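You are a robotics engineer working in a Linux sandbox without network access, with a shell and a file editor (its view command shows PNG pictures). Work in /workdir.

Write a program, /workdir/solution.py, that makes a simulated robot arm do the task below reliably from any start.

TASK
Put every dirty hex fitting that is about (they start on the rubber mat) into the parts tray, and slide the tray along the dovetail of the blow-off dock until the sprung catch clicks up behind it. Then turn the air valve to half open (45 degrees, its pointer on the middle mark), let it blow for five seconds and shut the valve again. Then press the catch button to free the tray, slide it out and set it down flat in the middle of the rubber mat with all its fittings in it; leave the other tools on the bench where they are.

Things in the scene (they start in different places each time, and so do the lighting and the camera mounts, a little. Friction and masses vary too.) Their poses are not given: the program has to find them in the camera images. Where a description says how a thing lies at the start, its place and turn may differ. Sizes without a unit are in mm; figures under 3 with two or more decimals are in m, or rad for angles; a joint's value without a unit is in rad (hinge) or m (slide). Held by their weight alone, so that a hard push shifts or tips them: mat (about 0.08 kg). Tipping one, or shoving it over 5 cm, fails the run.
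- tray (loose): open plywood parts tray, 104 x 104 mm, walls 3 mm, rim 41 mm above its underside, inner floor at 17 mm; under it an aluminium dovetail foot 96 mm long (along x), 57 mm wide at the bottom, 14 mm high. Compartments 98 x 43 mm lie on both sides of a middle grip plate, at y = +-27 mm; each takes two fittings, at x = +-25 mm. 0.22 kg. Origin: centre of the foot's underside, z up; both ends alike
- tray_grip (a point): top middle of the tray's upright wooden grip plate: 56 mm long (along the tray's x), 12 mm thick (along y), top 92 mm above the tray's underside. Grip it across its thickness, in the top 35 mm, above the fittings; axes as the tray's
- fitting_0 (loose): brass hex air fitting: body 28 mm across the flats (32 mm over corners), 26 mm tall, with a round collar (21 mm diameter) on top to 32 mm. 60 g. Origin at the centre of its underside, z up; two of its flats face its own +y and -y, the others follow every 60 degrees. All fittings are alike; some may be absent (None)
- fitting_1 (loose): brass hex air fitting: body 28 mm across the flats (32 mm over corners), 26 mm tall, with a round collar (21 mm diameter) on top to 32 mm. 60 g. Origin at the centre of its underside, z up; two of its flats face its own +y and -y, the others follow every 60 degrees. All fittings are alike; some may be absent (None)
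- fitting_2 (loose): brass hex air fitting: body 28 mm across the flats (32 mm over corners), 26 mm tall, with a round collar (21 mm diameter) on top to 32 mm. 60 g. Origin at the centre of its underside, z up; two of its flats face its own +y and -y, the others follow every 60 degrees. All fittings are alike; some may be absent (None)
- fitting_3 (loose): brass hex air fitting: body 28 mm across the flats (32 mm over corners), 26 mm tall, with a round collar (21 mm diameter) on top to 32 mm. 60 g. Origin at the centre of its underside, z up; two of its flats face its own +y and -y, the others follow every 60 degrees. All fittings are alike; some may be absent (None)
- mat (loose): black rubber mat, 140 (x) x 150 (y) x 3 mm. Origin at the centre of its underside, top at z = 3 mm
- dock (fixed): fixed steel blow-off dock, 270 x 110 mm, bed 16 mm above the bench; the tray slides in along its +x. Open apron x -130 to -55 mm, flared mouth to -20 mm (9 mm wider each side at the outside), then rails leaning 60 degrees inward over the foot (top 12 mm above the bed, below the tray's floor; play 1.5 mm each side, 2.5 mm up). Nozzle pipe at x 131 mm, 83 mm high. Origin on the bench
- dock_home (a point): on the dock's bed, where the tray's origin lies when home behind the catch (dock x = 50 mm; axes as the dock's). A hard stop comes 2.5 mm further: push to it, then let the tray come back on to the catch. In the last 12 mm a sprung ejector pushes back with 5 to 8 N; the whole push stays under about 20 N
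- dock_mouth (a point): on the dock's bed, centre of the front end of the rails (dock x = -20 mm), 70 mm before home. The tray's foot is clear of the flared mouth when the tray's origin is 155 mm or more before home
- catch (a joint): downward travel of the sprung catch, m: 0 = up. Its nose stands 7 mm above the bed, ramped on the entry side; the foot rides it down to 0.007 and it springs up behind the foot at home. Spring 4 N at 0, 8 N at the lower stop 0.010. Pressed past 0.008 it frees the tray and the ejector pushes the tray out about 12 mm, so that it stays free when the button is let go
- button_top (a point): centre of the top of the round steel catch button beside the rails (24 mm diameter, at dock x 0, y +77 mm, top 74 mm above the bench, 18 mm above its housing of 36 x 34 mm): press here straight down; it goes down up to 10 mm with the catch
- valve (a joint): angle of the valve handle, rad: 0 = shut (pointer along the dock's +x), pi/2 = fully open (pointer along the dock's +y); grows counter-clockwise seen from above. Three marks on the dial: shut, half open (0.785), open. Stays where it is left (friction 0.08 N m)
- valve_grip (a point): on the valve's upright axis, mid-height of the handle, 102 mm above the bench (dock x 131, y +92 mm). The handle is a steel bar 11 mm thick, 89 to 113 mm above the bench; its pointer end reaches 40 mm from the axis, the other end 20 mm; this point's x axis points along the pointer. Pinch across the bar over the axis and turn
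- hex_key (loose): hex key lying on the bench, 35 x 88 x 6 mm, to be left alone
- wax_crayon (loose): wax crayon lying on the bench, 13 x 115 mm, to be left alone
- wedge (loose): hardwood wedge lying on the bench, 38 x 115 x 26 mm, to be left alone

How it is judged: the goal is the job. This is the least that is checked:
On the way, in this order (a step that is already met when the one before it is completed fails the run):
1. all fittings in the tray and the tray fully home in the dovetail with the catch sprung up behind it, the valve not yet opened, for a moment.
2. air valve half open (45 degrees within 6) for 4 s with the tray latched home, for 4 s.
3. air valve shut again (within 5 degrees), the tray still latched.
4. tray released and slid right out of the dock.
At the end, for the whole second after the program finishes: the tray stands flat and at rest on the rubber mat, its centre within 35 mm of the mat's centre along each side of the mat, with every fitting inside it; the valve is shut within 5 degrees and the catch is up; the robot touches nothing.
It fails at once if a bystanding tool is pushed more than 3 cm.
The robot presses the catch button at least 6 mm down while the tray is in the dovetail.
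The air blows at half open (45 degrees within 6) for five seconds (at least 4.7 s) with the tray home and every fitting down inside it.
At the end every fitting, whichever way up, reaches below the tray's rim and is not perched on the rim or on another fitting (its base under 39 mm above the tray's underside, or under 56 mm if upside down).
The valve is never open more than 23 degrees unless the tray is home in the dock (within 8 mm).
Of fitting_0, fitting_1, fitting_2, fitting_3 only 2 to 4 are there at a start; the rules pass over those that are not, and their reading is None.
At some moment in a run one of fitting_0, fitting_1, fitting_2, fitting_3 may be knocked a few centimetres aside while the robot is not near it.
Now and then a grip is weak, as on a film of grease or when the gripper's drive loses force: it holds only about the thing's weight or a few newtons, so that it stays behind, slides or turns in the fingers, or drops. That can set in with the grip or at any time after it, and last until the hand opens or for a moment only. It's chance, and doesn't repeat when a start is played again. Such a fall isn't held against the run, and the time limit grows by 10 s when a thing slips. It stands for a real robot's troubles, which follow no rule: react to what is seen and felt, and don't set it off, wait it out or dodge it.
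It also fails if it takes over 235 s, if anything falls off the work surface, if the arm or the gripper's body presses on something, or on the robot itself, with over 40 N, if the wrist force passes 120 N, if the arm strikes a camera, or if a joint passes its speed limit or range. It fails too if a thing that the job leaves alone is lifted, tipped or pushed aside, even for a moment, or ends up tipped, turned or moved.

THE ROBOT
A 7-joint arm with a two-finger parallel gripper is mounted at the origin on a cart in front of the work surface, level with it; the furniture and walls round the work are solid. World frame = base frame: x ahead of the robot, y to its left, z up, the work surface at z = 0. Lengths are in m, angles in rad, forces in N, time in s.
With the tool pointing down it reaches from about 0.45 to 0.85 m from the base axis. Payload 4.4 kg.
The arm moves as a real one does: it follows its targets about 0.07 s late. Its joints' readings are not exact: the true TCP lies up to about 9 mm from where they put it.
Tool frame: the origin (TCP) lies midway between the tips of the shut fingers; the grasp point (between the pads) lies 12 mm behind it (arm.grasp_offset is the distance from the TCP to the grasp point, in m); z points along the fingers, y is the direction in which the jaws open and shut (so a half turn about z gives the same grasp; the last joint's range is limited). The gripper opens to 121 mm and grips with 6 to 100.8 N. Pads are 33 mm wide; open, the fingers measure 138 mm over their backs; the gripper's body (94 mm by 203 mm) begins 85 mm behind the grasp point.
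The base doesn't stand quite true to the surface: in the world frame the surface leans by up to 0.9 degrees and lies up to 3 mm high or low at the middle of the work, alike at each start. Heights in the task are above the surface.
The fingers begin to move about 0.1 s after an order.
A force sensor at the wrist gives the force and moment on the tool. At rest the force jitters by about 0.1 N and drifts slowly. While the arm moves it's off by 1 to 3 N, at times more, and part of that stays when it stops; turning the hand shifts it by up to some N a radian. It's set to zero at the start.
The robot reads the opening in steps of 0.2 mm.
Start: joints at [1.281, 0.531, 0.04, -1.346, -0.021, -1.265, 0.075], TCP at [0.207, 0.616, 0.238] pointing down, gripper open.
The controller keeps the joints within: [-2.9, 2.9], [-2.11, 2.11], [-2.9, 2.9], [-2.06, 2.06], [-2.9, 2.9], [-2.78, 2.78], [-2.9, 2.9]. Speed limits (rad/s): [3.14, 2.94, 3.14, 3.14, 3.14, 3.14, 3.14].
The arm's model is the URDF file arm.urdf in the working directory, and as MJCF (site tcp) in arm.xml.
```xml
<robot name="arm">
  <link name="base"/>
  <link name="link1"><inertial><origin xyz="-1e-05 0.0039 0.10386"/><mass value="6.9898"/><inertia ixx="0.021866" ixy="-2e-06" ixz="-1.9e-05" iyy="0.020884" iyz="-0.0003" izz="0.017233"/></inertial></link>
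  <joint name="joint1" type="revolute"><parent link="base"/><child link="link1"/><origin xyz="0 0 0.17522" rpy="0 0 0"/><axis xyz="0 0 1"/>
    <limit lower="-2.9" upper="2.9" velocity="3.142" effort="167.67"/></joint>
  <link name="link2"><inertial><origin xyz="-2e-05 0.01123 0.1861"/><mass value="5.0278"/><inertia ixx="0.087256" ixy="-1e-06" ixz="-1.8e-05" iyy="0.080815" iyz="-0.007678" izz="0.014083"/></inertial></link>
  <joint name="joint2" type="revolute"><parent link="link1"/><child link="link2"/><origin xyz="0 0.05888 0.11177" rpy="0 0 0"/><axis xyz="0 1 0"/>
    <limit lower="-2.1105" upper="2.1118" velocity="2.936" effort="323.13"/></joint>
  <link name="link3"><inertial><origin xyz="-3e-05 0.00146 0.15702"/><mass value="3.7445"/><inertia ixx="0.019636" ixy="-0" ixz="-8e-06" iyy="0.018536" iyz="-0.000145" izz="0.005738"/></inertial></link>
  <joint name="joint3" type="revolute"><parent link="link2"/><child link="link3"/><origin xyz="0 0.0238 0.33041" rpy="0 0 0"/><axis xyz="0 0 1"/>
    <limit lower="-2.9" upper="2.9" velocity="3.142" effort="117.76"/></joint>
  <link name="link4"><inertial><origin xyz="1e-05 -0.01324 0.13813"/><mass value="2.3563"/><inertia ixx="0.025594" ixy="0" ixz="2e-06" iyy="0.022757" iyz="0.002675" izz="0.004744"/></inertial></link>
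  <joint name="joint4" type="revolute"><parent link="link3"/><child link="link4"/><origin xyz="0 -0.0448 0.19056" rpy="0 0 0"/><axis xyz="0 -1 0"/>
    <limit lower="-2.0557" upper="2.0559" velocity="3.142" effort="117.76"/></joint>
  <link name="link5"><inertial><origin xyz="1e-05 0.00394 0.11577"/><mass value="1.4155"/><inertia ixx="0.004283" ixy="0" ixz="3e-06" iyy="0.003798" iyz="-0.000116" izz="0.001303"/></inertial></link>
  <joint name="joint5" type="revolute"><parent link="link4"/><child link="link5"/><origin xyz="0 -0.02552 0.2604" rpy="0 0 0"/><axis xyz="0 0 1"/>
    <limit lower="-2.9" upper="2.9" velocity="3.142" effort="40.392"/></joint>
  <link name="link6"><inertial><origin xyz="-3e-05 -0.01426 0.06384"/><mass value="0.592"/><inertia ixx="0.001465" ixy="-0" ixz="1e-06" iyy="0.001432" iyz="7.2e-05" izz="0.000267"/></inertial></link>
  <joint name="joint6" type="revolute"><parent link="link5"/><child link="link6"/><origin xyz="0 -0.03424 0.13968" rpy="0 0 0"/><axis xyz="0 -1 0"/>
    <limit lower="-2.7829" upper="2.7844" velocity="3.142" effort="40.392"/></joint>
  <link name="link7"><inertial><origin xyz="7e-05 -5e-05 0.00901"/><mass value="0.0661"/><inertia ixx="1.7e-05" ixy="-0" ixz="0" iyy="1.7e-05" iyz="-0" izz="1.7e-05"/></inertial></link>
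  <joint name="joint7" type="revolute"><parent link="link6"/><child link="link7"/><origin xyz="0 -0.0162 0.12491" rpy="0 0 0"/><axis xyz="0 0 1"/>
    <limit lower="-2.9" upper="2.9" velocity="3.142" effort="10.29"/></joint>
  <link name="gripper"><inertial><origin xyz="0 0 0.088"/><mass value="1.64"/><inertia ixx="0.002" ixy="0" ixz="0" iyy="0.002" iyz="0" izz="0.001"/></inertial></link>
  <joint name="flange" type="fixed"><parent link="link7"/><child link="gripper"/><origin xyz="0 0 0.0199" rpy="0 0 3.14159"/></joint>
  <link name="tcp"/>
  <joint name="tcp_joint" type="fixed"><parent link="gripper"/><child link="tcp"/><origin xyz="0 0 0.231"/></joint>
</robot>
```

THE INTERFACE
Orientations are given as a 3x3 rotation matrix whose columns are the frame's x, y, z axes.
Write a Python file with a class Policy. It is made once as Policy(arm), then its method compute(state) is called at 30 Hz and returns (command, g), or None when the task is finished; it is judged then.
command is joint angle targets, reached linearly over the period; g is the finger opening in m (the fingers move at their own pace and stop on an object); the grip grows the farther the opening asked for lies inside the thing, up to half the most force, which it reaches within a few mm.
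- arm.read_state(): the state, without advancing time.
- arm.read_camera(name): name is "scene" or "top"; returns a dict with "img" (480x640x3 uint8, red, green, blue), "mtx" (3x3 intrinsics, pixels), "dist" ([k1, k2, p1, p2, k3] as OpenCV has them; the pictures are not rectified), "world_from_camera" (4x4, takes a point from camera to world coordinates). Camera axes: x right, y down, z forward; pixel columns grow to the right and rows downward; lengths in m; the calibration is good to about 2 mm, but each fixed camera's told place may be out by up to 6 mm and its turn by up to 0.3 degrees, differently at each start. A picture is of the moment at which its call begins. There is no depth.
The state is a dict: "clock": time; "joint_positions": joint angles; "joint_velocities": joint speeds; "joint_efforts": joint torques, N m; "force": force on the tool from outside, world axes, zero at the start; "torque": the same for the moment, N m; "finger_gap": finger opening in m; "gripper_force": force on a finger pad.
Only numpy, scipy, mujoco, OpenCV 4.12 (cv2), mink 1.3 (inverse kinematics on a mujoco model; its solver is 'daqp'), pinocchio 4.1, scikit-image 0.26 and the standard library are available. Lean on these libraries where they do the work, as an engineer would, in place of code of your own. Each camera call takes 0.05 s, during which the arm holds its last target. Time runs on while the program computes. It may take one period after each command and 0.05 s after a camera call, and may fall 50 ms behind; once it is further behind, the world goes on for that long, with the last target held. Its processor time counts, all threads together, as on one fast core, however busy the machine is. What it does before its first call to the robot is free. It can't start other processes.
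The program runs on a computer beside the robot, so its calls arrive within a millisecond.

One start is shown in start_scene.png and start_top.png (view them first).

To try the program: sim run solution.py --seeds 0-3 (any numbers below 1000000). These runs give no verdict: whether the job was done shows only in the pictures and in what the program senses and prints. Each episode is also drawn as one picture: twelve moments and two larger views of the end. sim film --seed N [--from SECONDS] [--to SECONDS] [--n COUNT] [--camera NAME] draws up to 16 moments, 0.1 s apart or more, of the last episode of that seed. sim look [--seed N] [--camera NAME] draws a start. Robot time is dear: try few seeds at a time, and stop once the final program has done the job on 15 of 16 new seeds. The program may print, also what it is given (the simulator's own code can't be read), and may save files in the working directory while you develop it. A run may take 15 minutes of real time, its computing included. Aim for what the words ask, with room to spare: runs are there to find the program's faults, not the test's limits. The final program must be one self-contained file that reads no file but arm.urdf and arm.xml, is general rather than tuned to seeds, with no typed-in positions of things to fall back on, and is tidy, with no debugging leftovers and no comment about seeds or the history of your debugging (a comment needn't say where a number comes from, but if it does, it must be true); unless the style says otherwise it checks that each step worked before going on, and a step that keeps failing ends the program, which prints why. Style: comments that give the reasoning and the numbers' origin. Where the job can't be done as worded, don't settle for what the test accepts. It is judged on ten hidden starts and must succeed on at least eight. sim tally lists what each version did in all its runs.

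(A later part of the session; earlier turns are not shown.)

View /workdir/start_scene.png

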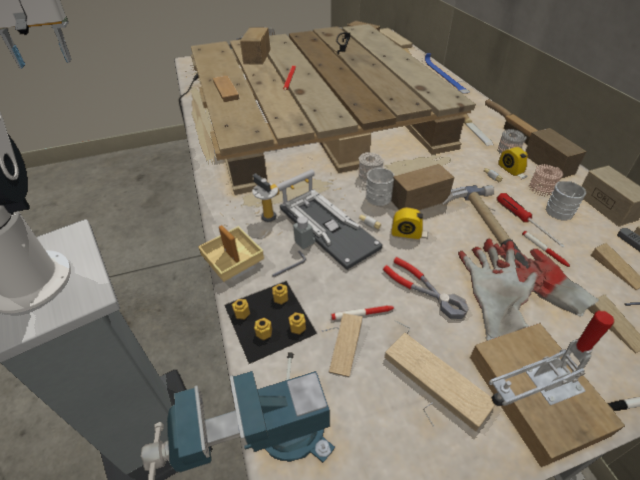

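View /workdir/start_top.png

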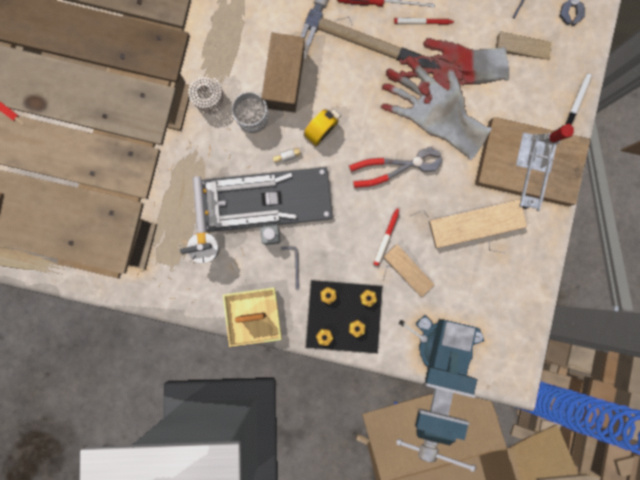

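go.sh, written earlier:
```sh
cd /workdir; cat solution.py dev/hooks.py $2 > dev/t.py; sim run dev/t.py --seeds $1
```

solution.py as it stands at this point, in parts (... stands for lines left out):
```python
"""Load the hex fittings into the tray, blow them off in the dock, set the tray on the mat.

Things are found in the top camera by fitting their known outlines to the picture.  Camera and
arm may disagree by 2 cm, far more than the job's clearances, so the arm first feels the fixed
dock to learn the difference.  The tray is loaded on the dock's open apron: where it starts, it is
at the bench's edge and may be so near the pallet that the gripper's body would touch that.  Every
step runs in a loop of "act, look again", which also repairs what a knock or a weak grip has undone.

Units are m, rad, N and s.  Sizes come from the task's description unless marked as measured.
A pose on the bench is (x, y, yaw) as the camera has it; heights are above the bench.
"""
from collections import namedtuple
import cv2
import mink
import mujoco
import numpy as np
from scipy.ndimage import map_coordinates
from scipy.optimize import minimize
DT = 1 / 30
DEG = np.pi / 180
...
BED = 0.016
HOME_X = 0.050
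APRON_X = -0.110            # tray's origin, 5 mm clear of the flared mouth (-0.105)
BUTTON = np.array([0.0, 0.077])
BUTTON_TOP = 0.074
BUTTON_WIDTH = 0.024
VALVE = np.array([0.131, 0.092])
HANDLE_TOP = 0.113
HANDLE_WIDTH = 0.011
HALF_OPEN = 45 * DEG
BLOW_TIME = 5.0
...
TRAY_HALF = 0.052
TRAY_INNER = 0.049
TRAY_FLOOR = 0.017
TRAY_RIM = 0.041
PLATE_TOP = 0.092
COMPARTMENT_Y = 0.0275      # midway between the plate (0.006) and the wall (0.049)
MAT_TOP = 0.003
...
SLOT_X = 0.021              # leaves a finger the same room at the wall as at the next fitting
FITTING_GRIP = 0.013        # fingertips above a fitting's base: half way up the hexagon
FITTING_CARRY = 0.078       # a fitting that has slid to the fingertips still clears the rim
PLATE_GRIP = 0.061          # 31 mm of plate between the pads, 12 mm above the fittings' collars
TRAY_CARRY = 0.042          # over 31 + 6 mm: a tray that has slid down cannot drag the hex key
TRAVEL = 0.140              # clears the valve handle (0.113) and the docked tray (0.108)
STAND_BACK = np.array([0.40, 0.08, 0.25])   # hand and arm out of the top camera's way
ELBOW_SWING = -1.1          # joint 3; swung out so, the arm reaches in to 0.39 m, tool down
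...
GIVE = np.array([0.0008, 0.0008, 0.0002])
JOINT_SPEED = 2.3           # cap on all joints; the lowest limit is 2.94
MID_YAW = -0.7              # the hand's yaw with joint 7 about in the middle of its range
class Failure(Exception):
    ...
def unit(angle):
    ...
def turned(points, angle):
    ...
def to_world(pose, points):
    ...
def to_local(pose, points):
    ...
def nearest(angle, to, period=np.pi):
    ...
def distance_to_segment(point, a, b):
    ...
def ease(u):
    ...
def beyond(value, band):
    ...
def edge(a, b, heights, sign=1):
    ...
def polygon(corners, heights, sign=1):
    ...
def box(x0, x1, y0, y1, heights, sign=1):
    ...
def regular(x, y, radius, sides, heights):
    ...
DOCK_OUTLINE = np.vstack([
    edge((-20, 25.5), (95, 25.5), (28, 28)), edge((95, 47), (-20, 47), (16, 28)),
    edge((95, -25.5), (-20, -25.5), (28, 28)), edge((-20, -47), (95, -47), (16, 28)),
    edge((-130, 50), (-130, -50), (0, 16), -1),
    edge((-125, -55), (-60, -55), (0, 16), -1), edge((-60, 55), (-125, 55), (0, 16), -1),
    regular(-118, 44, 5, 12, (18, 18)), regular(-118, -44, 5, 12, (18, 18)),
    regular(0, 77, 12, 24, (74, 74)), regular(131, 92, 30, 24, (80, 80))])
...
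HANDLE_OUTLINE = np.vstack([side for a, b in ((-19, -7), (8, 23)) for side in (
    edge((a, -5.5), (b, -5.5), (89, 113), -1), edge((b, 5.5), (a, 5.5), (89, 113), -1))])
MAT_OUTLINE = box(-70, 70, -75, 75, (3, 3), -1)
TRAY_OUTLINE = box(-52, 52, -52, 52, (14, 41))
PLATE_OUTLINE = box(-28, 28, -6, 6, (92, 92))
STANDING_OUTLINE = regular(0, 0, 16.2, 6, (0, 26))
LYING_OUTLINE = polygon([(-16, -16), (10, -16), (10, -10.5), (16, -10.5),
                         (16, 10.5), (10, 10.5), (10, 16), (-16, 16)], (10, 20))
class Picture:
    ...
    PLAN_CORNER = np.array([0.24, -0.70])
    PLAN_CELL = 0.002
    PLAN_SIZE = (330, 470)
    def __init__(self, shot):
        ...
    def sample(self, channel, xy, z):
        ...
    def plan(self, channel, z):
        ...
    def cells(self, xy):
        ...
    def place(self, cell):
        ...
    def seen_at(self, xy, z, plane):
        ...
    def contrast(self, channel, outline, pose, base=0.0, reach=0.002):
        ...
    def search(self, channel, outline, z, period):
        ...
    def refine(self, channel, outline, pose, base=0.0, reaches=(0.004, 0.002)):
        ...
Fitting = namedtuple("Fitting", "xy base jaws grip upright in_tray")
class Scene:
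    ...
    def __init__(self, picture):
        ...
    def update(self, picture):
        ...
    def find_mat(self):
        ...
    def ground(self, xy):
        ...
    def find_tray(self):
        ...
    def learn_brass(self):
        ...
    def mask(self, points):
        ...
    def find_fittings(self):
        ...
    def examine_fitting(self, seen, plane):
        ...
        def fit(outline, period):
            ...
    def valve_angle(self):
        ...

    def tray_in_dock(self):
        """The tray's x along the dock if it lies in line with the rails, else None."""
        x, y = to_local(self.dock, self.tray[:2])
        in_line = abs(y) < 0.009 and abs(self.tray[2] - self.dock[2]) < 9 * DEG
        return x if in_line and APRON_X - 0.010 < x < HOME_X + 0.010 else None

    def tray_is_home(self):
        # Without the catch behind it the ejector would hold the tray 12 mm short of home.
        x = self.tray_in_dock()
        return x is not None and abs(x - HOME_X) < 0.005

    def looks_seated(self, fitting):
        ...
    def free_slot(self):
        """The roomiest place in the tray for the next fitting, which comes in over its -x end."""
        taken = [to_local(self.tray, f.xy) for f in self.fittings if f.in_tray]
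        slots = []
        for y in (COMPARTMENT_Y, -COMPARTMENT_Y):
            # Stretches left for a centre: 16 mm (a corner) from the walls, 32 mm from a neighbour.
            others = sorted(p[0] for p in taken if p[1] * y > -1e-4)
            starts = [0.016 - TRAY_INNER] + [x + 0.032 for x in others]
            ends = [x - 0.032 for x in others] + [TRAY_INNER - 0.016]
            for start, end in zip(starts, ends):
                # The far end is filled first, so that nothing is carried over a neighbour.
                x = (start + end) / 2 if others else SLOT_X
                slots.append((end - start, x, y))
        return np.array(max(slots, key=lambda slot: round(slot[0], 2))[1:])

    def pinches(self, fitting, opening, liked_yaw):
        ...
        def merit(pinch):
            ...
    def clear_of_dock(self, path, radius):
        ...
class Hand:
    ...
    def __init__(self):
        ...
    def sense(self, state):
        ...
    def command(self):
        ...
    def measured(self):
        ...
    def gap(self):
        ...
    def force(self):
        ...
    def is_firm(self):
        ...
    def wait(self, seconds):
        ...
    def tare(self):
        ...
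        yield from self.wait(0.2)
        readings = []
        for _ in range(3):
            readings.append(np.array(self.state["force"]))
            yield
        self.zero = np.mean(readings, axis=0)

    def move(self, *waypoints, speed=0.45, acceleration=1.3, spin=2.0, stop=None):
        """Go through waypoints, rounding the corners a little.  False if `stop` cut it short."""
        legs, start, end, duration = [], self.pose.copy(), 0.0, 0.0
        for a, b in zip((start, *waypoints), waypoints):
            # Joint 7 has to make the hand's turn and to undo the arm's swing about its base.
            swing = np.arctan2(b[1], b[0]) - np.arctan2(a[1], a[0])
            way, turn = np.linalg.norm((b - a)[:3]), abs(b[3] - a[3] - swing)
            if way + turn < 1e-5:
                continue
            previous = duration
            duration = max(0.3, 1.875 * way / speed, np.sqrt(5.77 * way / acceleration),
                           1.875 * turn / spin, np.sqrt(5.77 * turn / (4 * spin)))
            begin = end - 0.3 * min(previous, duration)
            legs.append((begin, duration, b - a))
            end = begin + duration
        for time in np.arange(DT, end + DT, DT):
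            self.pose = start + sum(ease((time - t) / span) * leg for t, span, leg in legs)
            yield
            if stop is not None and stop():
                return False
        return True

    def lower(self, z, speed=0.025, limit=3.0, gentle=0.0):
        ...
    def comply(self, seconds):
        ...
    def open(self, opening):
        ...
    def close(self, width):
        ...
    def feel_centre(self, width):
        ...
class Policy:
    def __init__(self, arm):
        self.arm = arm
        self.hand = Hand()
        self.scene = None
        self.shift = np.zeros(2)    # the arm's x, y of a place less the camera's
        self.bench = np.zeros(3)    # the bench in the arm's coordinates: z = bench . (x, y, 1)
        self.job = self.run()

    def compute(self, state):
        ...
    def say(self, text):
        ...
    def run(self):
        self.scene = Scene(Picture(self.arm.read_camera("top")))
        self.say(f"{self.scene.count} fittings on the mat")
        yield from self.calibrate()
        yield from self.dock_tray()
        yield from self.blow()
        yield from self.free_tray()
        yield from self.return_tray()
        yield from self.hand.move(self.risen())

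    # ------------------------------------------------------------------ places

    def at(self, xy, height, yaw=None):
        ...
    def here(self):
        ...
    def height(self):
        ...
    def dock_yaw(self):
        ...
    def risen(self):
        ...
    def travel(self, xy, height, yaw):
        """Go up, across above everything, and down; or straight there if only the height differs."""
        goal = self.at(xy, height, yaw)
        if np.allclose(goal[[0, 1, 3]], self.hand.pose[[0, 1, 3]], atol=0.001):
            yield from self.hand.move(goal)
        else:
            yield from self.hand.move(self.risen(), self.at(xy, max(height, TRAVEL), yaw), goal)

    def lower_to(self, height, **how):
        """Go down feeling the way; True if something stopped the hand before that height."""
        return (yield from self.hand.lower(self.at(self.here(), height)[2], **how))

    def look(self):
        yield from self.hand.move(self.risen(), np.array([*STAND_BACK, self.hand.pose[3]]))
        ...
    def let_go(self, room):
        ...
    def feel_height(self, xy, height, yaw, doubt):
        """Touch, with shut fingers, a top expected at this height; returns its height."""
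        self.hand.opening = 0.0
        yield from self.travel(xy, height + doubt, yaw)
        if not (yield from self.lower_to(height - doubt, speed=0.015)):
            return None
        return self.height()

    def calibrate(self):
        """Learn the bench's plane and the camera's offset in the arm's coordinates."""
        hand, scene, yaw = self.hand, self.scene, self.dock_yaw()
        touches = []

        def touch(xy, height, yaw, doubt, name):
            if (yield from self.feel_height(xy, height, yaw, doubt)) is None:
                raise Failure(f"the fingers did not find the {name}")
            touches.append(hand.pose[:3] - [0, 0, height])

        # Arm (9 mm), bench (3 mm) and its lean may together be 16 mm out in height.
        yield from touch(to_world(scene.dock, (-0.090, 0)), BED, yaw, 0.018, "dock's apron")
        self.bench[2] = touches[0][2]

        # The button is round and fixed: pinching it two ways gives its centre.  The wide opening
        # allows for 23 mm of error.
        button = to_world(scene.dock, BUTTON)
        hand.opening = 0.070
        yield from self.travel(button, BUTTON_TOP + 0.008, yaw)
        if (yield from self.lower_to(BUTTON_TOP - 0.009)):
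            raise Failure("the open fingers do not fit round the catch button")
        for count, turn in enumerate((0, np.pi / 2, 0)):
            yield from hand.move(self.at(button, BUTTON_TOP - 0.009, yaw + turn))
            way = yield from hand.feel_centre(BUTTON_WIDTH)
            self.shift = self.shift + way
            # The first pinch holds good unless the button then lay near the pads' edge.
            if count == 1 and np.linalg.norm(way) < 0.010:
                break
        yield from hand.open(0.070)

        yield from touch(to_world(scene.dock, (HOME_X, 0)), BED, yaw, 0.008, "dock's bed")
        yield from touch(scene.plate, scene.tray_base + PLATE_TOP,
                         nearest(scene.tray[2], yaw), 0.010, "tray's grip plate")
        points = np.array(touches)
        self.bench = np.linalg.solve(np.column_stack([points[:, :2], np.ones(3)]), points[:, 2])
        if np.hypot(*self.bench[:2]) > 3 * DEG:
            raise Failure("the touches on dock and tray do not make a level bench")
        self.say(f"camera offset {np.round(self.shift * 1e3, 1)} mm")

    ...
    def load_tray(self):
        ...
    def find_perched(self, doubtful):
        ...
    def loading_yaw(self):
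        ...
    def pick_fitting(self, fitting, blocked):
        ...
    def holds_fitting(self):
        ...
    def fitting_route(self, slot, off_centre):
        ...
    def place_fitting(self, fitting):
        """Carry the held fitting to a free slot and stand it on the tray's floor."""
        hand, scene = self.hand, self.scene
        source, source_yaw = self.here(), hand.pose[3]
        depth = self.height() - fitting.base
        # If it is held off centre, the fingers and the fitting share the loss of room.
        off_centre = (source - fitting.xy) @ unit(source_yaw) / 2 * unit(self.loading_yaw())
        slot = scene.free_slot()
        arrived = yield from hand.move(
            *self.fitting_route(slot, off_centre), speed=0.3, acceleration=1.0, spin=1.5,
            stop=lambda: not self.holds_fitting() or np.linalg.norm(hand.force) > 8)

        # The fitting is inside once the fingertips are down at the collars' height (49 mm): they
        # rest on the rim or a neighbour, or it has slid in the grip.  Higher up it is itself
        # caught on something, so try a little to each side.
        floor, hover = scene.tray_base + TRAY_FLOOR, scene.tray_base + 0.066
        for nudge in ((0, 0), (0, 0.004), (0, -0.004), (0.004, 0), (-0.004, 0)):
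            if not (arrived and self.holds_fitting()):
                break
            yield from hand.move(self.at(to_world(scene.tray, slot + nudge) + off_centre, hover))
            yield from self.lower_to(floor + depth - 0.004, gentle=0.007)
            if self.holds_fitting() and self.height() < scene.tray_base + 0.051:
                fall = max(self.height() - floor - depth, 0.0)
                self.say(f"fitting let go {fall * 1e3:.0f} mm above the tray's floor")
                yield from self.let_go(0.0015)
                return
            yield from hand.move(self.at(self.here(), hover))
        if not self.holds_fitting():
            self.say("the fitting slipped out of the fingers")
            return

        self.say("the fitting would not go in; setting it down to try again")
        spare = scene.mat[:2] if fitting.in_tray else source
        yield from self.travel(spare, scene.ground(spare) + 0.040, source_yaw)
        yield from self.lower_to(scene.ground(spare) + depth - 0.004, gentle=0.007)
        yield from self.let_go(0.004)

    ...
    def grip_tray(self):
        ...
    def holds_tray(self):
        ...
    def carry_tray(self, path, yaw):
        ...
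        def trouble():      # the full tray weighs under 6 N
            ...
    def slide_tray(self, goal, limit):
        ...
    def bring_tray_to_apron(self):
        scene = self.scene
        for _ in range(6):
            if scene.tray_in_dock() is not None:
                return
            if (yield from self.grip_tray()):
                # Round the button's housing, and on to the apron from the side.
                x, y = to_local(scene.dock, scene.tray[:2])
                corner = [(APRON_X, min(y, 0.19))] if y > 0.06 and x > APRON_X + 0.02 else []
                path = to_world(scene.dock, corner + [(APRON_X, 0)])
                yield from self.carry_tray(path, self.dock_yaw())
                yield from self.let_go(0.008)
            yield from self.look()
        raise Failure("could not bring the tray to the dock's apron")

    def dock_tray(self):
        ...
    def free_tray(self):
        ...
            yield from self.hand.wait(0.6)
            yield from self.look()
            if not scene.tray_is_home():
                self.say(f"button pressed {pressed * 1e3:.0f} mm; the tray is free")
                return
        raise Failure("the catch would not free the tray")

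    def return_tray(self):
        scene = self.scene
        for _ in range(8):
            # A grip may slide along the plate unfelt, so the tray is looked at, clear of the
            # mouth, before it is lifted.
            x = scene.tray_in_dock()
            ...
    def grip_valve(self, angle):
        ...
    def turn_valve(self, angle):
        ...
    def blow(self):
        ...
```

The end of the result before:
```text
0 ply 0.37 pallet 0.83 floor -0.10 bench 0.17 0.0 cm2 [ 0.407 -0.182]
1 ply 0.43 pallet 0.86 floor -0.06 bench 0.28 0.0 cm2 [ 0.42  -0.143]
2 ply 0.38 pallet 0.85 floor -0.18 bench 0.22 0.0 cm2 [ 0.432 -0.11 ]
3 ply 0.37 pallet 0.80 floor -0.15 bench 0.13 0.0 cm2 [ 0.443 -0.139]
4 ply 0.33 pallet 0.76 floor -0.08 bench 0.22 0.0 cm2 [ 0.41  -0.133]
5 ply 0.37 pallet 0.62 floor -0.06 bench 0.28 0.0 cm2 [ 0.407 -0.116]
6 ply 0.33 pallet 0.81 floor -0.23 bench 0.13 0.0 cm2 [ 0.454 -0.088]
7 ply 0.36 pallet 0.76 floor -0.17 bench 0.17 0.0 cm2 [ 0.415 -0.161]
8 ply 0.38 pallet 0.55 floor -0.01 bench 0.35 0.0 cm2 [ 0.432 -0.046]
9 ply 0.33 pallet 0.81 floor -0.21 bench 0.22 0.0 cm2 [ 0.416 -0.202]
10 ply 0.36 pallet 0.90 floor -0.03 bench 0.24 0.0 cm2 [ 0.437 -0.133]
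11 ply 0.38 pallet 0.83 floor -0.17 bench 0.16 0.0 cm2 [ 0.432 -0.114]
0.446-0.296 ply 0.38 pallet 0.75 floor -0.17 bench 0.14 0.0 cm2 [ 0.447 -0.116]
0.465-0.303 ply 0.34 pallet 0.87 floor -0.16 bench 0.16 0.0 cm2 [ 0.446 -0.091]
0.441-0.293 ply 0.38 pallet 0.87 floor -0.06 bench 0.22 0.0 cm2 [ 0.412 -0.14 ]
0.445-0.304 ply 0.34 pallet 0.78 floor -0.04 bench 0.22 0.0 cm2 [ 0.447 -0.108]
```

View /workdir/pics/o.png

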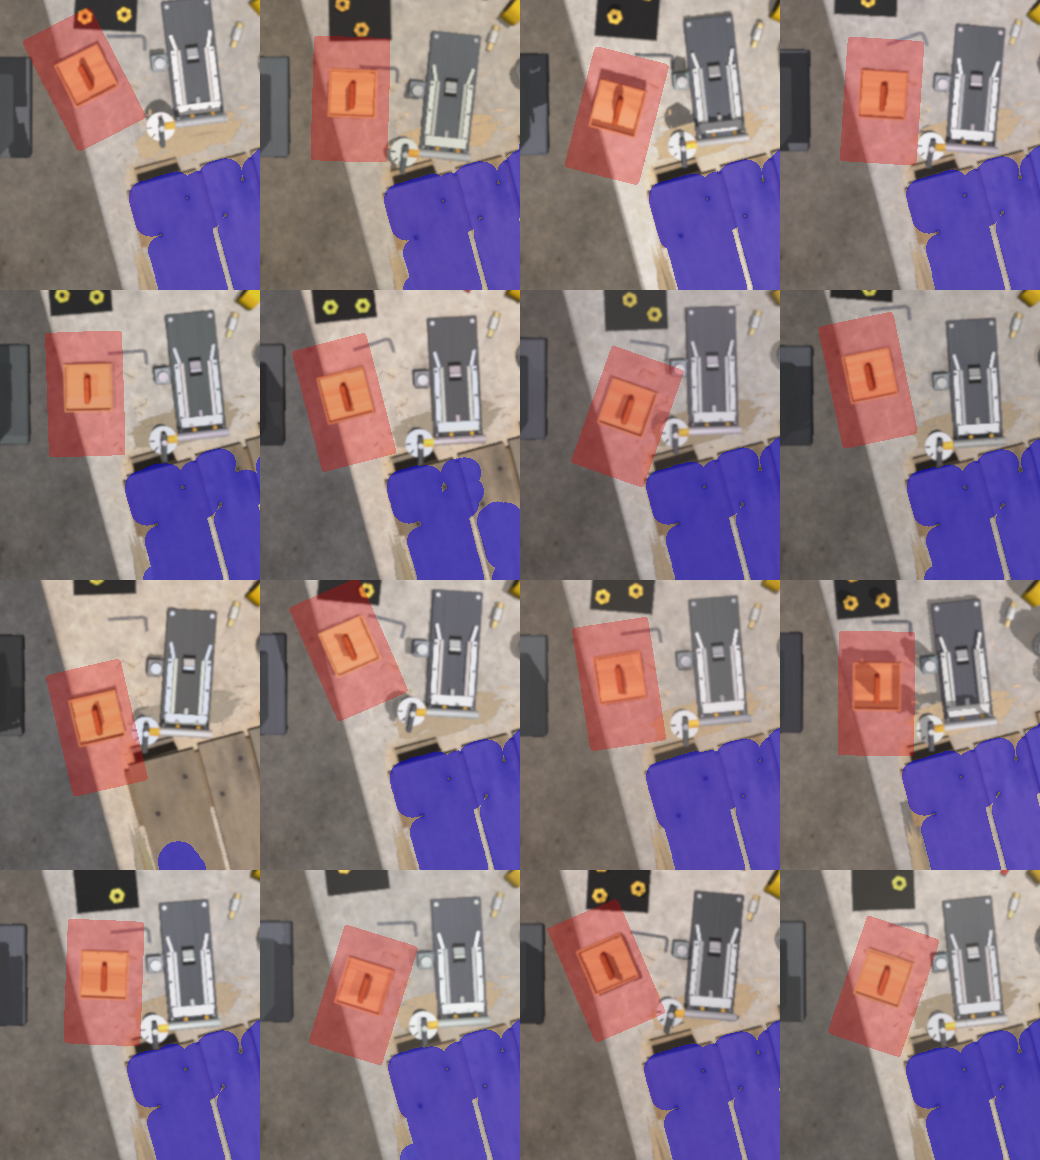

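```bash
cd /workdir; python3 - <<'E'
s=open('solution.py').read()
def rep(a,b):
    global s
    assert s.count(a)==1,(s.count(a),a); s=s.replace(a,b)
def between(a,b,new):
    global s
    i=s.index(a); j=s.index(b,i); s=s[:i]+new+s[j:]
between('dock to learn the difference.','\nUnits are','''dock to learn the difference.  Every later step runs in a loop of "act, look again", which also
repairs what a knock or a weak grip has undone.
''')
rep('''        yield from self.calibrate()
        yield from self.dock_tray()
''','''        yield from self.calibrate()
        yield from self.look()
        if self.scene.tray_is_hemmed_in():
            yield from self.bring_tray_to_apron()
        yield from self.load_tray()
        yield from self.touch(to_world(self.scene.dock, (HOME_X, 0)), BED, self.dock_yaw(),
                              0.008, "dock's bed")
        yield from self.dock_tray()
''')
rep('''    def tray_is_home(self):''','''    def tray_is_hemmed_in(self):
        """Whether the gripper's body would be past the dock's valve end while loading the tray.

        A pallet stands there, a little higher than the body's underside when the fingers are down
        in a compartment.  The body then reaches 123 mm from the tray's middle; the pallet begins
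        about 190 mm along the dock.
        """
        return to_local(self.dock, self.tray[:2])[0] > 0.065

    def tray_is_home(self):''')
between('''    def calibrate(self):''','''        # The button is round''','''    def touch(self, xy, height, yaw, doubt, name):
        """Touch a top of known height, and fit the bench's plane to all touches so far."""
        if (yield from self.feel_height(xy, height, yaw, doubt)) is None:
            raise Failure(f"the fingers did not find the {name}")
        self.touches.append(self.hand.pose[:3] - [0, 0, height])
        middle = np.mean(self.touches, axis=0)
        spread = self.touches - middle
        # With fewer than three touches this is the most level plane that fits them.
        slope = np.linalg.lstsq(spread[:, :2], spread[:, 2], rcond=0.05)[0]
        if np.hypot(*slope) > 3 * DEG:
            raise Failure(f"the {name} is not at the height it should be")
        self.bench = np.array([*slope, middle[2] - slope @ middle[:2]])

    def calibrate(self):
        """Learn the bench's height and the camera's offset in the arm's coordinates."""
        hand, scene, yaw = self.hand, self.scene, self.dock_yaw()
        # Arm (9 mm), bench (3 mm) and its lean may together be 16 mm out in height.
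        yield from self.touch(to_world(scene.dock, (-0.090, 0)), BED, yaw, 0.018, "dock's apron")

''')
between('''        yield from touch(to_world(scene.dock, (HOME_X''','''        self.say(f"camera offset''','''        yield from self.touch(scene.plate, scene.tray_base + PLATE_TOP,
                              nearest(scene.tray[2] + np.pi / 2, MID_YAW), 0.010, "tray's grip plate")
''')
rep('''        self.job = self.run()
''','''        self.touches = []           # points of the bench's plane, found by touch
        self.job = self.run()
''')
between('''        """Go up, across above everything, and down; or''','''    def lower_to''','''        """Go up, across above everything, and down."""
        yield from self.hand.move(self.risen(), self.at(xy, max(height, TRAVEL), yaw),
                                  self.at(xy, height, yaw))

''')
rep("speed=0.45, acceleration=1.3, spin=2.0","speed=0.55, acceleration=1.7, spin=2.0")
rep("for y in (COMPARTMENT_Y, -COMPARTMENT_Y):","for y in (-COMPARTMENT_Y, COMPARTMENT_Y):")
rep('''            yield from self.lower_to(floor + depth - 0.004, gentle=0.007)
            if self.holds''','''            yield from self.lower_to(floor + depth - 0.004, speed=0.020, gentle=0.007)
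            if self.holds''')
rep("scene.tray_base + TRAY_FLOOR, scene.tray_base + 0.066","scene.tray_base + TRAY_FLOOR, scene.tray_base + 0.060")
rep('''                # Round the button's housing, and on to the apron from the side.
                x, y = to_local(scene.dock, scene.tray[:2])
                corner = [(APRON_X, min(y, 0.19))] if y > 0.06 and x > APRON_X + 0.02 else []
''','''                # Close round the button's housing, and on to the apron from the side.
                x, y = to_local(scene.dock, scene.tray[:2])
                corner = [(-0.085, 0.160)] if y > 0.12 and x > -0.085 else []
''')
open('solution.py','w').write(s)
E
cat > dev/inj.py <<'E'

# Fault injection, for development only: opens the jaws once at a chosen point.
_k = {}
_Hooked = Policy
class Policy(_Hooked):
    def turn_valve(s, angle):
        ok = yield from super().turn_valve(angle)
        if angle > 0 and _k['mode'] == 0:
            yield from s.let_go(0.010); yield from s.look(); a = s.scene.valve_angle()
            s.say('  TEST valve seen at %.1f' % (a / DEG)); yield from s.grip_valve(a)
        return ok
def inject(s, r):
    if 'mode' not in _k:
        _k['mode'] = int(s.shots[0][1]['world_from_camera'][0, 3] * 1e5) % 4; _k['n'] = 0; print('mode', _k['mode'])
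    t, now, m = s.tag(), s.hand.state['clock'], _k['mode']
    if now < _k.get('until', 0): return r[0], 0.040
    def fire(name, dur=0.45):
        if name not in _k: _k[name] = 1; _k['until'] = now + dur; s.say('  TEST drop ' + name)
    if 'place_fitting/move' in t and s.hand.opening == 0:
        x, y = to_local(s.scene.tray, s.here()); n = sum(f.in_tray for f in s.scene.fittings)
        if n == 0 and s.height() > .07 and x > (-0.11, -0.13, -0.09, -0.075)[m]: fire('on the way')
        if n == 1 and x > (-0.066, -0.060, -0.045, -0.070)[m]: fire('over the rim')
    if 'carry_tray/move' in t:
        x, y = to_local(s.scene.dock, s.here())
        if 'dock_tray' in t and y < (0.075, 0.10, 0.06, 0.18)[m] and s.height() > .095: fire('tray to dock')
        if 'return_tray' in t and m % 2 and y > (0, .05, 0, .11)[m]: fire('tray to mat')
    return r
E
bash dev/go.sh 16-19 dev/inj.py
```

```text
seed 16: ran (151.42 s, 2.76 s of it while the program computed)
  peaks (forces smoothed over 0.04 s; joint_speed as a share of its limit): {'wrist_N': 28.55, 'joint_speed': 0.7}
  printed:
       0.0 s  4 fittings on the mat
    mode 2
      15.7 s  camera offset [7.5 6.3] mm
      17.0 s    look: mat [  7. 233.] tray in dock frame [ 52.3 212.7] yaw 12.9  fittings [([-256.2, 7.4], 'U'), ([-184.4, 60.9], 'U'), ([-265.3, 71.8], 'U'), ([-179.5, 2.9], 'U')]
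      22.2 s    TEST drop on the way
      23.0 s  the fitting slipped out of the fingers
      24.3 s    look: mat [  7. 233.] tray in dock frame [ 52.7 212.8] yaw 13.6  fittings [([-256.2, 11.0], 'U'), ([-184.4, 62.3], 'U'), ([-261.4, 77.6], 'U'), ([-96.0, -32.1], 'U')]
      32.4 s  fitting let go 0 mm above the tray's floor
      34.4 s    look: mat [  7. 233.] tray in dock frame [ 52.7 212.7] yaw 13.6  fittings [([-257.6, 5.3], 'U'), ([-183.4, 61.9], 'U'), ([-264.2, 75.7], 'U'), ([19.9, -28.8], 'U')]
      40.1 s    TEST drop over the rim
      42.1 s  the fitting slipped out of the fingers
      43.4 s    look: mat [  6. 233.] tray in dock frame [ 52.4 213.5] yaw 13.7  fittings [([-256.2, 10.5], 'U'), ([-261.1, 78.1], 'U'), ([20.5, 29.1], 'U'), ([20.1, -28.3], 'U')]
      52.6 s  fitting let go 0 mm above the tray's floor
      54.8 s    look: mat [  6. 233.] tray in dock frame [ 52.4 213.5] yaw 13.7  fittings [([-261.7, 78.7], 'U'), ([20.4, 28.8], 'U'), ([-23.1, -31.9], 'U'), ([20.1, -28.3], 'U')]
      64.1 s  fitting let go 0 mm above the tray's floor
      66.3 s    look: mat [  6. 233.] tray in dock frame [ 52.4 213.6] yaw 13.6  fittings [([20.5, 28.6], 'U'), ([-22.7, 27.1], 'U'), ([-22.9, -31.9], 'U'), ([19.9, -28.4], 'U')]
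      77.4 s    TEST drop tray to dock
      77.6 s  the tray slipped out of the fingers
      80.1 s    look: mat [160.  57.] tray in dock frame [-103.1   39.1] yaw 1.9  fittings [([20.8, 26.7], 'U'), ([18.3, -29.9], 'U'), ([-36.9, -33.3], 'U'), ([-22.7, 27.2], 'U')]
      90.5 s    look: mat [197.  45.] tray in dock frame [-110.3    1. ] yaw 0.1  fittings [([-35.7, -35.0], 'U'), ([18.7, -31.3], 'U'), ([-22.5, 26.2], 'U'), ([20.5, 25.9], 'U')]
     104.7 s    look: mat [217. 204.] tray in dock frame [49.5  0.8] yaw 0.2  fittings [([23.4, 25.7], 'U'), ([-31.6, -35.1], 'U'), ([-19.7, 25.5], 'U'), ([22.4, -31.0], 'U')]
     104.7 s  the tray is latched home with 4 fittings in it
     110.4 s  valve half open
     119.2 s    look: mat [217. 204.] tray in dock frame [49.6  0.8] yaw 0.2  fittings [([23.4, 25.5], 'U'), ([-31.5, -35.2], 'U'), ([-19.7, 25.9], 'U'), ([22.5, -31.3], 'U')]
     119.2 s  valve shut, seen at 0.0 degrees
     125.3 s    look: mat [213. 171.] tray in dock frame [16.5  0.4] yaw -0.4  fittings [([-2.7, 25.8], 'U'), ([-12.9, -35.5], 'U'), ([26.5, 27.8], 'U'), ([25.7, -28.3], 'U')]
     125.3 s  button pressed 11 mm; the tray is free
     136.8 s    look: mat [194.  46.] tray in dock frame [-109.7    4.1] yaw -0.5  fittings [([-5.0, 26.9], 'U'), ([25.4, 28.4], 'U'), ([-14.1, -34.6], 'U'), ([23.7, -27.7], 'U')]
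     149.7 s    look: mat [3. 4.] tray in dock frame [-175.5  188.1] yaw 6.5  fittings [([22.9, 32.5], 'U'), ([21.9, -23.0], 'U'), ([-16.4, -29.4], 'U'), ([-7.0, 31.1], 'U')]
     149.7 s  the tray stands mid-mat with 4 fittings in it
     149.7 s  done
    log 0.439-0.293 bench [ 0.0085 -0.018  -0.0074]
seed 17: ran (195.78 s, 2.88 s of it while the program computed)
  peaks (forces smoothed over 0.04 s; joint_speed as a share of its limit): {'wrist_N': 24.95, 'joint_speed': 0.74}
  printed:
       0.0 s  4 fittings on the mat
    mode 0
      16.1 s  camera offset [10.3 -1.1] mm
      17.3 s    look: mat [ -8. 204.] tray in dock frame [140.3 221. ] yaw -24.0  fittings [([-159.6, -44.9], 'U'), ([-233.9, -73.9], 'U'), ([-198.6, -144.1], 'U'), ([-131.6, -104.4], 'U')]
      32.0 s    look: mat [210. -47.] tray in dock frame [-1.082e+02  1.000e-01] yaw -0.4  fittings [([82.2, 245.7], 'U'), ([2.9, 248.6], 'U'), ([7.3, 170.2], 'U'), ([84.5, 179.3], 'U')]
      37.6 s    TEST drop on the way
      38.4 s  the fitting slipped out of the fingers
      40.7 s    look: mat [210. -47.] tray in dock frame [-1.082e+02  1.000e-01] yaw -0.4  fittings [([-25.7, 115.2], 'L'), ([3.4, 248.6], 'U'), ([82.5, 245.2], 'U'), ([84.1, 178.6], 'U')]
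      49.9 s  fitting let go 0 mm above the tray's floor
      52.7 s    look: mat [210. -47.] tray in dock frame [-1.081e+02  1.000e-01] yaw -0.5  fittings [([20.7, -30.7], 'D'), ([2.9, 248.6], 'U'), ([82.2, 245.8], 'U'), ([84.8, 179.8], 'U')]
      56.9 s    TEST drop over the rim
      57.7 s  the fitting slipped out of the fingers
      59.4 s    look: mat [210. -47.] tray in dock frame [-1.082e+02  1.000e-01] yaw -0.4  fittings [([20.9, -30.4], 'D'), ([82.3, 245.6], 'U'), ([3.2, 248.5], 'U'), ([84.9, 180.3], 'U')]
      68.0 s  fitting let go 2 mm above the tray's floor
      70.8 s    look: mat [210. -47.] tray in dock frame [-1.083e+02  1.000e-01] yaw -0.4  fittings [([20.9, -30.4], 'D'), ([3.5, 248.6], 'U'), ([82.8, 245.6], 'U'), ([21.4, 26.4], 'U')]
      80.3 s  fitting let go 0 mm above the tray's floor
      83.3 s    look: mat [210. -47.] tray in dock frame [-1.083e+02  1.000e-01] yaw -0.3  fittings [([20.6, -30.9], 'D'), ([82.6, 245.4], 'U'), ([21.3, 26.4], 'U'), ([-22.1, -28.8], 'U')]
      87.5 s  no firm hold of the fitting
      90.0 s    look: mat [210. -47.] tray in dock frame [-1.083e+02  1.000e-01] yaw -0.3  fittings [([20.8, -30.4], 'D'), ([84.1, 245.7], 'U'), ([21.3, 26.3], 'U'), ([-22.0, -28.5], 'U')]
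      99.7 s  fitting let go 0 mm above the tray's floor
     102.5 s    look: mat [210. -47.] tray in dock frame [-108.3    0. ] yaw -0.3  fittings [([20.6, -30.9], 'D'), ([21.3, 26.5], 'U'), ([-21.1, 28.0], 'U'), ([-22.2, -28.7], 'U')]
     126.3 s    look: mat [212. 110.] tray in dock frame [49.2 -0.2] yaw 0.1  fittings [([23.6, -31.1], 'D'), ([-18.9, 27.4], 'U'), ([24.3, 26.5], 'U'), ([-19.3, -27.9], 'U')]
     130.3 s  the tray is latched home with 4 fittings in it
     138.1 s    look: mat [212. 110.] tray in dock frame [49.2 -0.2] yaw 0.1  fittings [([23.7, -31.1], 'D'), ([-19.1, 27.5], 'U'), ([24.2, 26.5], 'U'), ([-19.2, -27.8], 'U')]
     138.1 s    TEST valve seen at 46.0
     142.1 s  valve half open
     151.0 s    look: mat [212. 110.] tray in dock frame [49.2 -0.2] yaw 0.1  fittings [([23.6, -31.2], 'D'), ([-18.9, 27.5], 'U'), ([24.2, 26.3], 'U'), ([-19.3, -28.0], 'U')]
     151.0 s  valve shut, seen at -0.5 degrees
     157.2 s    look: mat [212.  86.] tray in dock frame [24.8 -0.4] yaw 0.0  fittings [([26.1, -30.8], 'D'), ([-4.7, 27.9], 'U'), ([33.6, 25.7], 'U'), ([-6.6, -27.1], 'U')]
     157.2 s  button pressed 11 mm; the tray is free
     169.2 s    look: mat [210. -49.] tray in dock frame [-1.103e+02 -1.000e-01] yaw -0.2  fittings [([24.2, -30.8], 'D'), ([30.1, 25.8], 'U'), ([-6.5, 28.0], 'U'), ([-8.6, -26.7], 'U')]
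     189.7 s    look: mat [2. 1.] tray in dock frame [-61.8 208.5] yaw 0.2  fittings [([24.6, -29.3], 'D'), ([-7.3, 31.1], 'U'), ([29.5, 28.7], 'U'), ([-9.0, -23.7], 'U')]
     193.8 s  the tray stands mid-mat with 4 fittings in it
     194.4 s  done
    log 0.462-0.281 bench [ 0.0078 -0.0184 -0.007 ]
seed 18: ran (184.85 s, 2.68 s of it while the program computed)
  peaks (forces smoothed over 0.04 s; joint_speed as a share of its limit): {'wrist_N': 24.32, 'joint_speed': 0.63}
  printed:
       0.0 s  3 fittings on the mat
    mode 3
      16.1 s  camera offset [ 2.9 -2.3] mm
      17.5 s    look: mat [  6. 172.] tray in dock frame [-16.3 212. ] yaw 19.0  fittings [([-138.0, -7.9], 'U'), ([-197.4, 43.2], 'U'), ([-172.1, 115.9], 'U')]
      22.7 s    TEST drop on the way
      26.5 s  the fitting slipped out of the fingers
      27.9 s    look: mat [  6. 172.] tray in dock frame [-16.2 212. ] yaw 19.2  fittings [([-197.9, 44.1], 'U'), ([-79.5, -11.7], 'D'), ([-171.6, 116.4], 'U')]
      36.1 s  fitting let go 10 mm above the tray's floor
      38.2 s    look: mat [  5. 171.] tray in dock frame [-16.8 213.2] yaw 22.0  fittings [([31.3, -23.3], 'D'), ([-195.6, 52.5], 'U'), ([-165.6, 123.5], 'U')]
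      42.8 s  no firm hold of the fitting
      45.7 s    look: mat [  5. 171.] tray in dock frame [-16.8 213.3] yaw 22.0  fittings [([31.1, -23.3], 'D'), ([-193.7, 52.4], 'U'), ([-165.5, 123.6], 'U')]
      51.5 s    TEST drop over the rim
      55.3 s  the fitting slipped out of the fingers
      56.7 s    look: mat [  4. 171.] tray in dock frame [-17.  213.5] yaw 22.0  fittings [([-6.7, 30.2], 'D'), ([30.7, -23.4], 'D'), ([-165.4, 123.4], 'U')]
      65.9 s  fitting let go 0 mm above the tray's floor
      68.1 s    look: mat [  4. 171.] tray in dock frame [-17.  213.5] yaw 22.0  fittings [([-7.0, 30.2], 'D'), ([30.9, -23.5], 'D'), ([-17.0, -28.1], 'U')]
      83.8 s    TEST drop tray to dock
      84.0 s  the tray slipped out of the fingers
      86.2 s    look: mat [36. 95.] tray in dock frame [-88.5 172.7] yaw 4.1  fittings [([-11.5, 33.0], 'L'), ([2.4, -23.7], 'U'), ([-28.5, -22.8], 'U')]
      98.4 s    look: mat [205.  56.] tray in dock frame [-106.8    0.6] yaw -0.3  fittings [([-13.0, 34.5], 'L'), ([-29.7, -22.7], 'U'), ([-0.5, -23.3], 'U')]
     115.7 s    look: mat [225. 211.] tray in dock frame [49.1 -0.3] yaw -0.0  fittings [([-11.2, 33.1], 'D'), ([-27.6, -22.8], 'U'), ([1.4, -23.0], 'U')]
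     119.5 s  the tray is latched home with 3 fittings in it
     125.0 s  valve half open
     133.8 s    look: mat [225. 211.] tray in dock frame [49.1 -0.3] yaw 0.0  fittings [([-11.4, 32.8], 'D'), ([-27.3, -22.8], 'U'), ([1.3, -22.9], 'U')]
     133.8 s  valve shut, seen at 0.5 degrees
     139.7 s    look: mat [221. 180.] tray in dock frame [17.3 -0.5] yaw 0.1  fittings [([7.4, 33.3], 'D'), ([18.4, -23.5], 'U'), ([-10.4, -22.9], 'U')]
     139.7 s  button pressed 10 mm; the tray is free
     151.3 s    look: mat [204.  52.] tray in dock frame [-111.6    0.8] yaw -0.1  fittings [([6.7, 32.6], 'D'), ([18.3, -23.3], 'U'), ([-10.8, -22.2], 'U')]
     161.2 s    TEST drop tray to mat
     161.4 s  the tray slipped out of the fingers
     163.8 s    look: mat [89. 24.] tray in dock frame [-152.7  112. ] yaw 0.9  fittings [([22.6, 19.4], 'L'), ([19.8, -32.1], 'U'), ([-8.2, -29.5], 'U')]
     178.8 s    look: mat [3. 5.] tray in dock frame [-180.3  193.1] yaw 5.5  fittings [([18.2, 25.7], 'D'), ([-12.2, -23.5], 'U'), ([15.9, -26.2], 'U')]
     183.0 s  the tray stands mid-mat with 3 fittings in it
     183.6 s  done
    log 0.436-0.300 bench [ 0.0091 -0.0175 -0.0077]
seed 19: ran (197.51 s, 2.84 s of it while the program computed)
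  peaks (forces smoothed over 0.04 s; joint_speed as a share of its limit): {'wrist_N': 23.92, 'joint_speed': 0.64}
  printed:
       0.0 s  3 fittings on the mat
    mode 3
      16.1 s  camera offset [ 1.6 -3.9] mm
      17.4 s    look: mat [ -9. 245.] tray in dock frame [ -5.  216.6] yaw 2.9  fittings [([-275.2, 14.9], 'U'), ([-275.2, -21.9], 'U'), ([-207.4, 14.7], 'U')]
      23.0 s    TEST drop on the way
      26.9 s  the fitting slipped out of the fingers
      28.2 s    look: mat [ -8. 245.] tray in dock frame [ -4.7 216.5] yaw 3.5  fittings [([-276.0, 17.3], 'U'), ([-82.0, -64.0], 'D'), ([-275.7, -19.2], 'U')]
      37.5 s  fitting let go 0 mm above the tray's floor
      39.6 s    look: mat [ -8. 246.] tray in dock frame [ -4.1 216.4] yaw 3.7  fittings [([7.8, -31.8], 'D'), ([-275.8, 18.0], 'U'), ([-276.2, -18.2], 'U')]
      45.9 s    TEST drop over the rim
      49.7 s  the fitting slipped out of the fingers
      51.0 s    look: mat [ -9. 246.] tray in dock frame [ -4.2 216.9] yaw 3.0  fittings [([7.1, -31.9], 'D'), ([-25.0, 21.9], 'D'), ([-275.9, -20.9], 'U')]
      60.8 s  fitting let go 0 mm above the tray's floor
      62.9 s    look: mat [ -9. 246.] tray in dock frame [ -4.2 216.8] yaw 3.0  fittings [([7.0, -31.9], 'D'), ([-25.1, 22.0], 'D'), ([20.5, 27.0], 'U')]
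      78.8 s    TEST drop tray to dock
      79.0 s  the tray slipped out of the fingers
      81.1 s    look: mat [ 33. 172.] tray in dock frame [-72.9 166.6] yaw -1.2  fittings [([-19.0, 26.8], 'D'), ([8.6, -31.6], 'D'), ([24.1, 23.4], 'U')]
      93.3 s    look: mat [194. 119.] tray in dock frame [-106.3    0.3] yaw 0.2  fittings [([8.3, -32.3], 'D'), ([-19.6, 26.8], 'D'), ([23.3, 22.4], 'U')]
     114.0 s    look: mat [213. 274.] tray in dock frame [49.8 -0.3] yaw -0.0  fittings [([10.4, -31.9], 'D'), ([-18.4, 26.5], 'D'), ([26.4, 22.5], 'U')]
     121.3 s  the tray is latched home with 3 fittings in it
     126.8 s  valve half open
     135.7 s    look: mat [213. 274.] tray in dock frame [49.7 -0.3] yaw 0.0  fittings [([10.5, -31.8], 'D'), ([-18.3, 26.7], 'D'), ([26.5, 22.5], 'U')]
     135.7 s  valve shut, seen at 0.0 degrees
     141.6 s    look: mat [209. 240.] tray in dock frame [16.1 -0.3] yaw 0.4  fittings [([29.3, -32.0], 'D'), ([-3.2, 26.2], 'D'), ([29.4, 19.9], 'U')]
     141.6 s  button pressed 10 mm; the tray is free
     153.0 s    look: mat [194. 114.] tray in dock frame [-1.115e+02 -1.000e-01] yaw 0.6  fittings [([28.1, -32.5], 'D'), ([-3.9, 26.2], 'D'), ([28.0, 19.4], 'U')]
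     166.6 s    TEST drop tray to mat
     166.9 s  the tray slipped out of the fingers
     169.5 s    look: mat [56. 39.] tray in dock frame [-201.6  127.9] yaw 0.8  fittings [([34.1, -33.4], 'L'), ([-4.7, 29.9], 'D'), ([35.4, 17.2], 'U')]
     187.6 s    look: mat [3. 2.] tray in dock frame [-243.1  175.5] yaw 7.2  fittings [([-6.2, 34.2], 'D'), ([31.6, -27.9], 'D'), ([33.9, 21.0], 'U')]
     195.5 s  the tray stands mid-mat with 3 fittings in it
     196.1 s  done
    log 0.447-0.297 bench [ 0.0087 -0.017  -0.0074]
seed 16 drawn, picture: /workdir/pics/film_32_16.png
seed 17 drawn, picture: /workdir/pics/film_32_17.png
seed 18 drawn, picture: /workdir/pics/film_32_18.png
seed 19 drawn, picture: /workdir/pics/film_32_19.png
4 run
```

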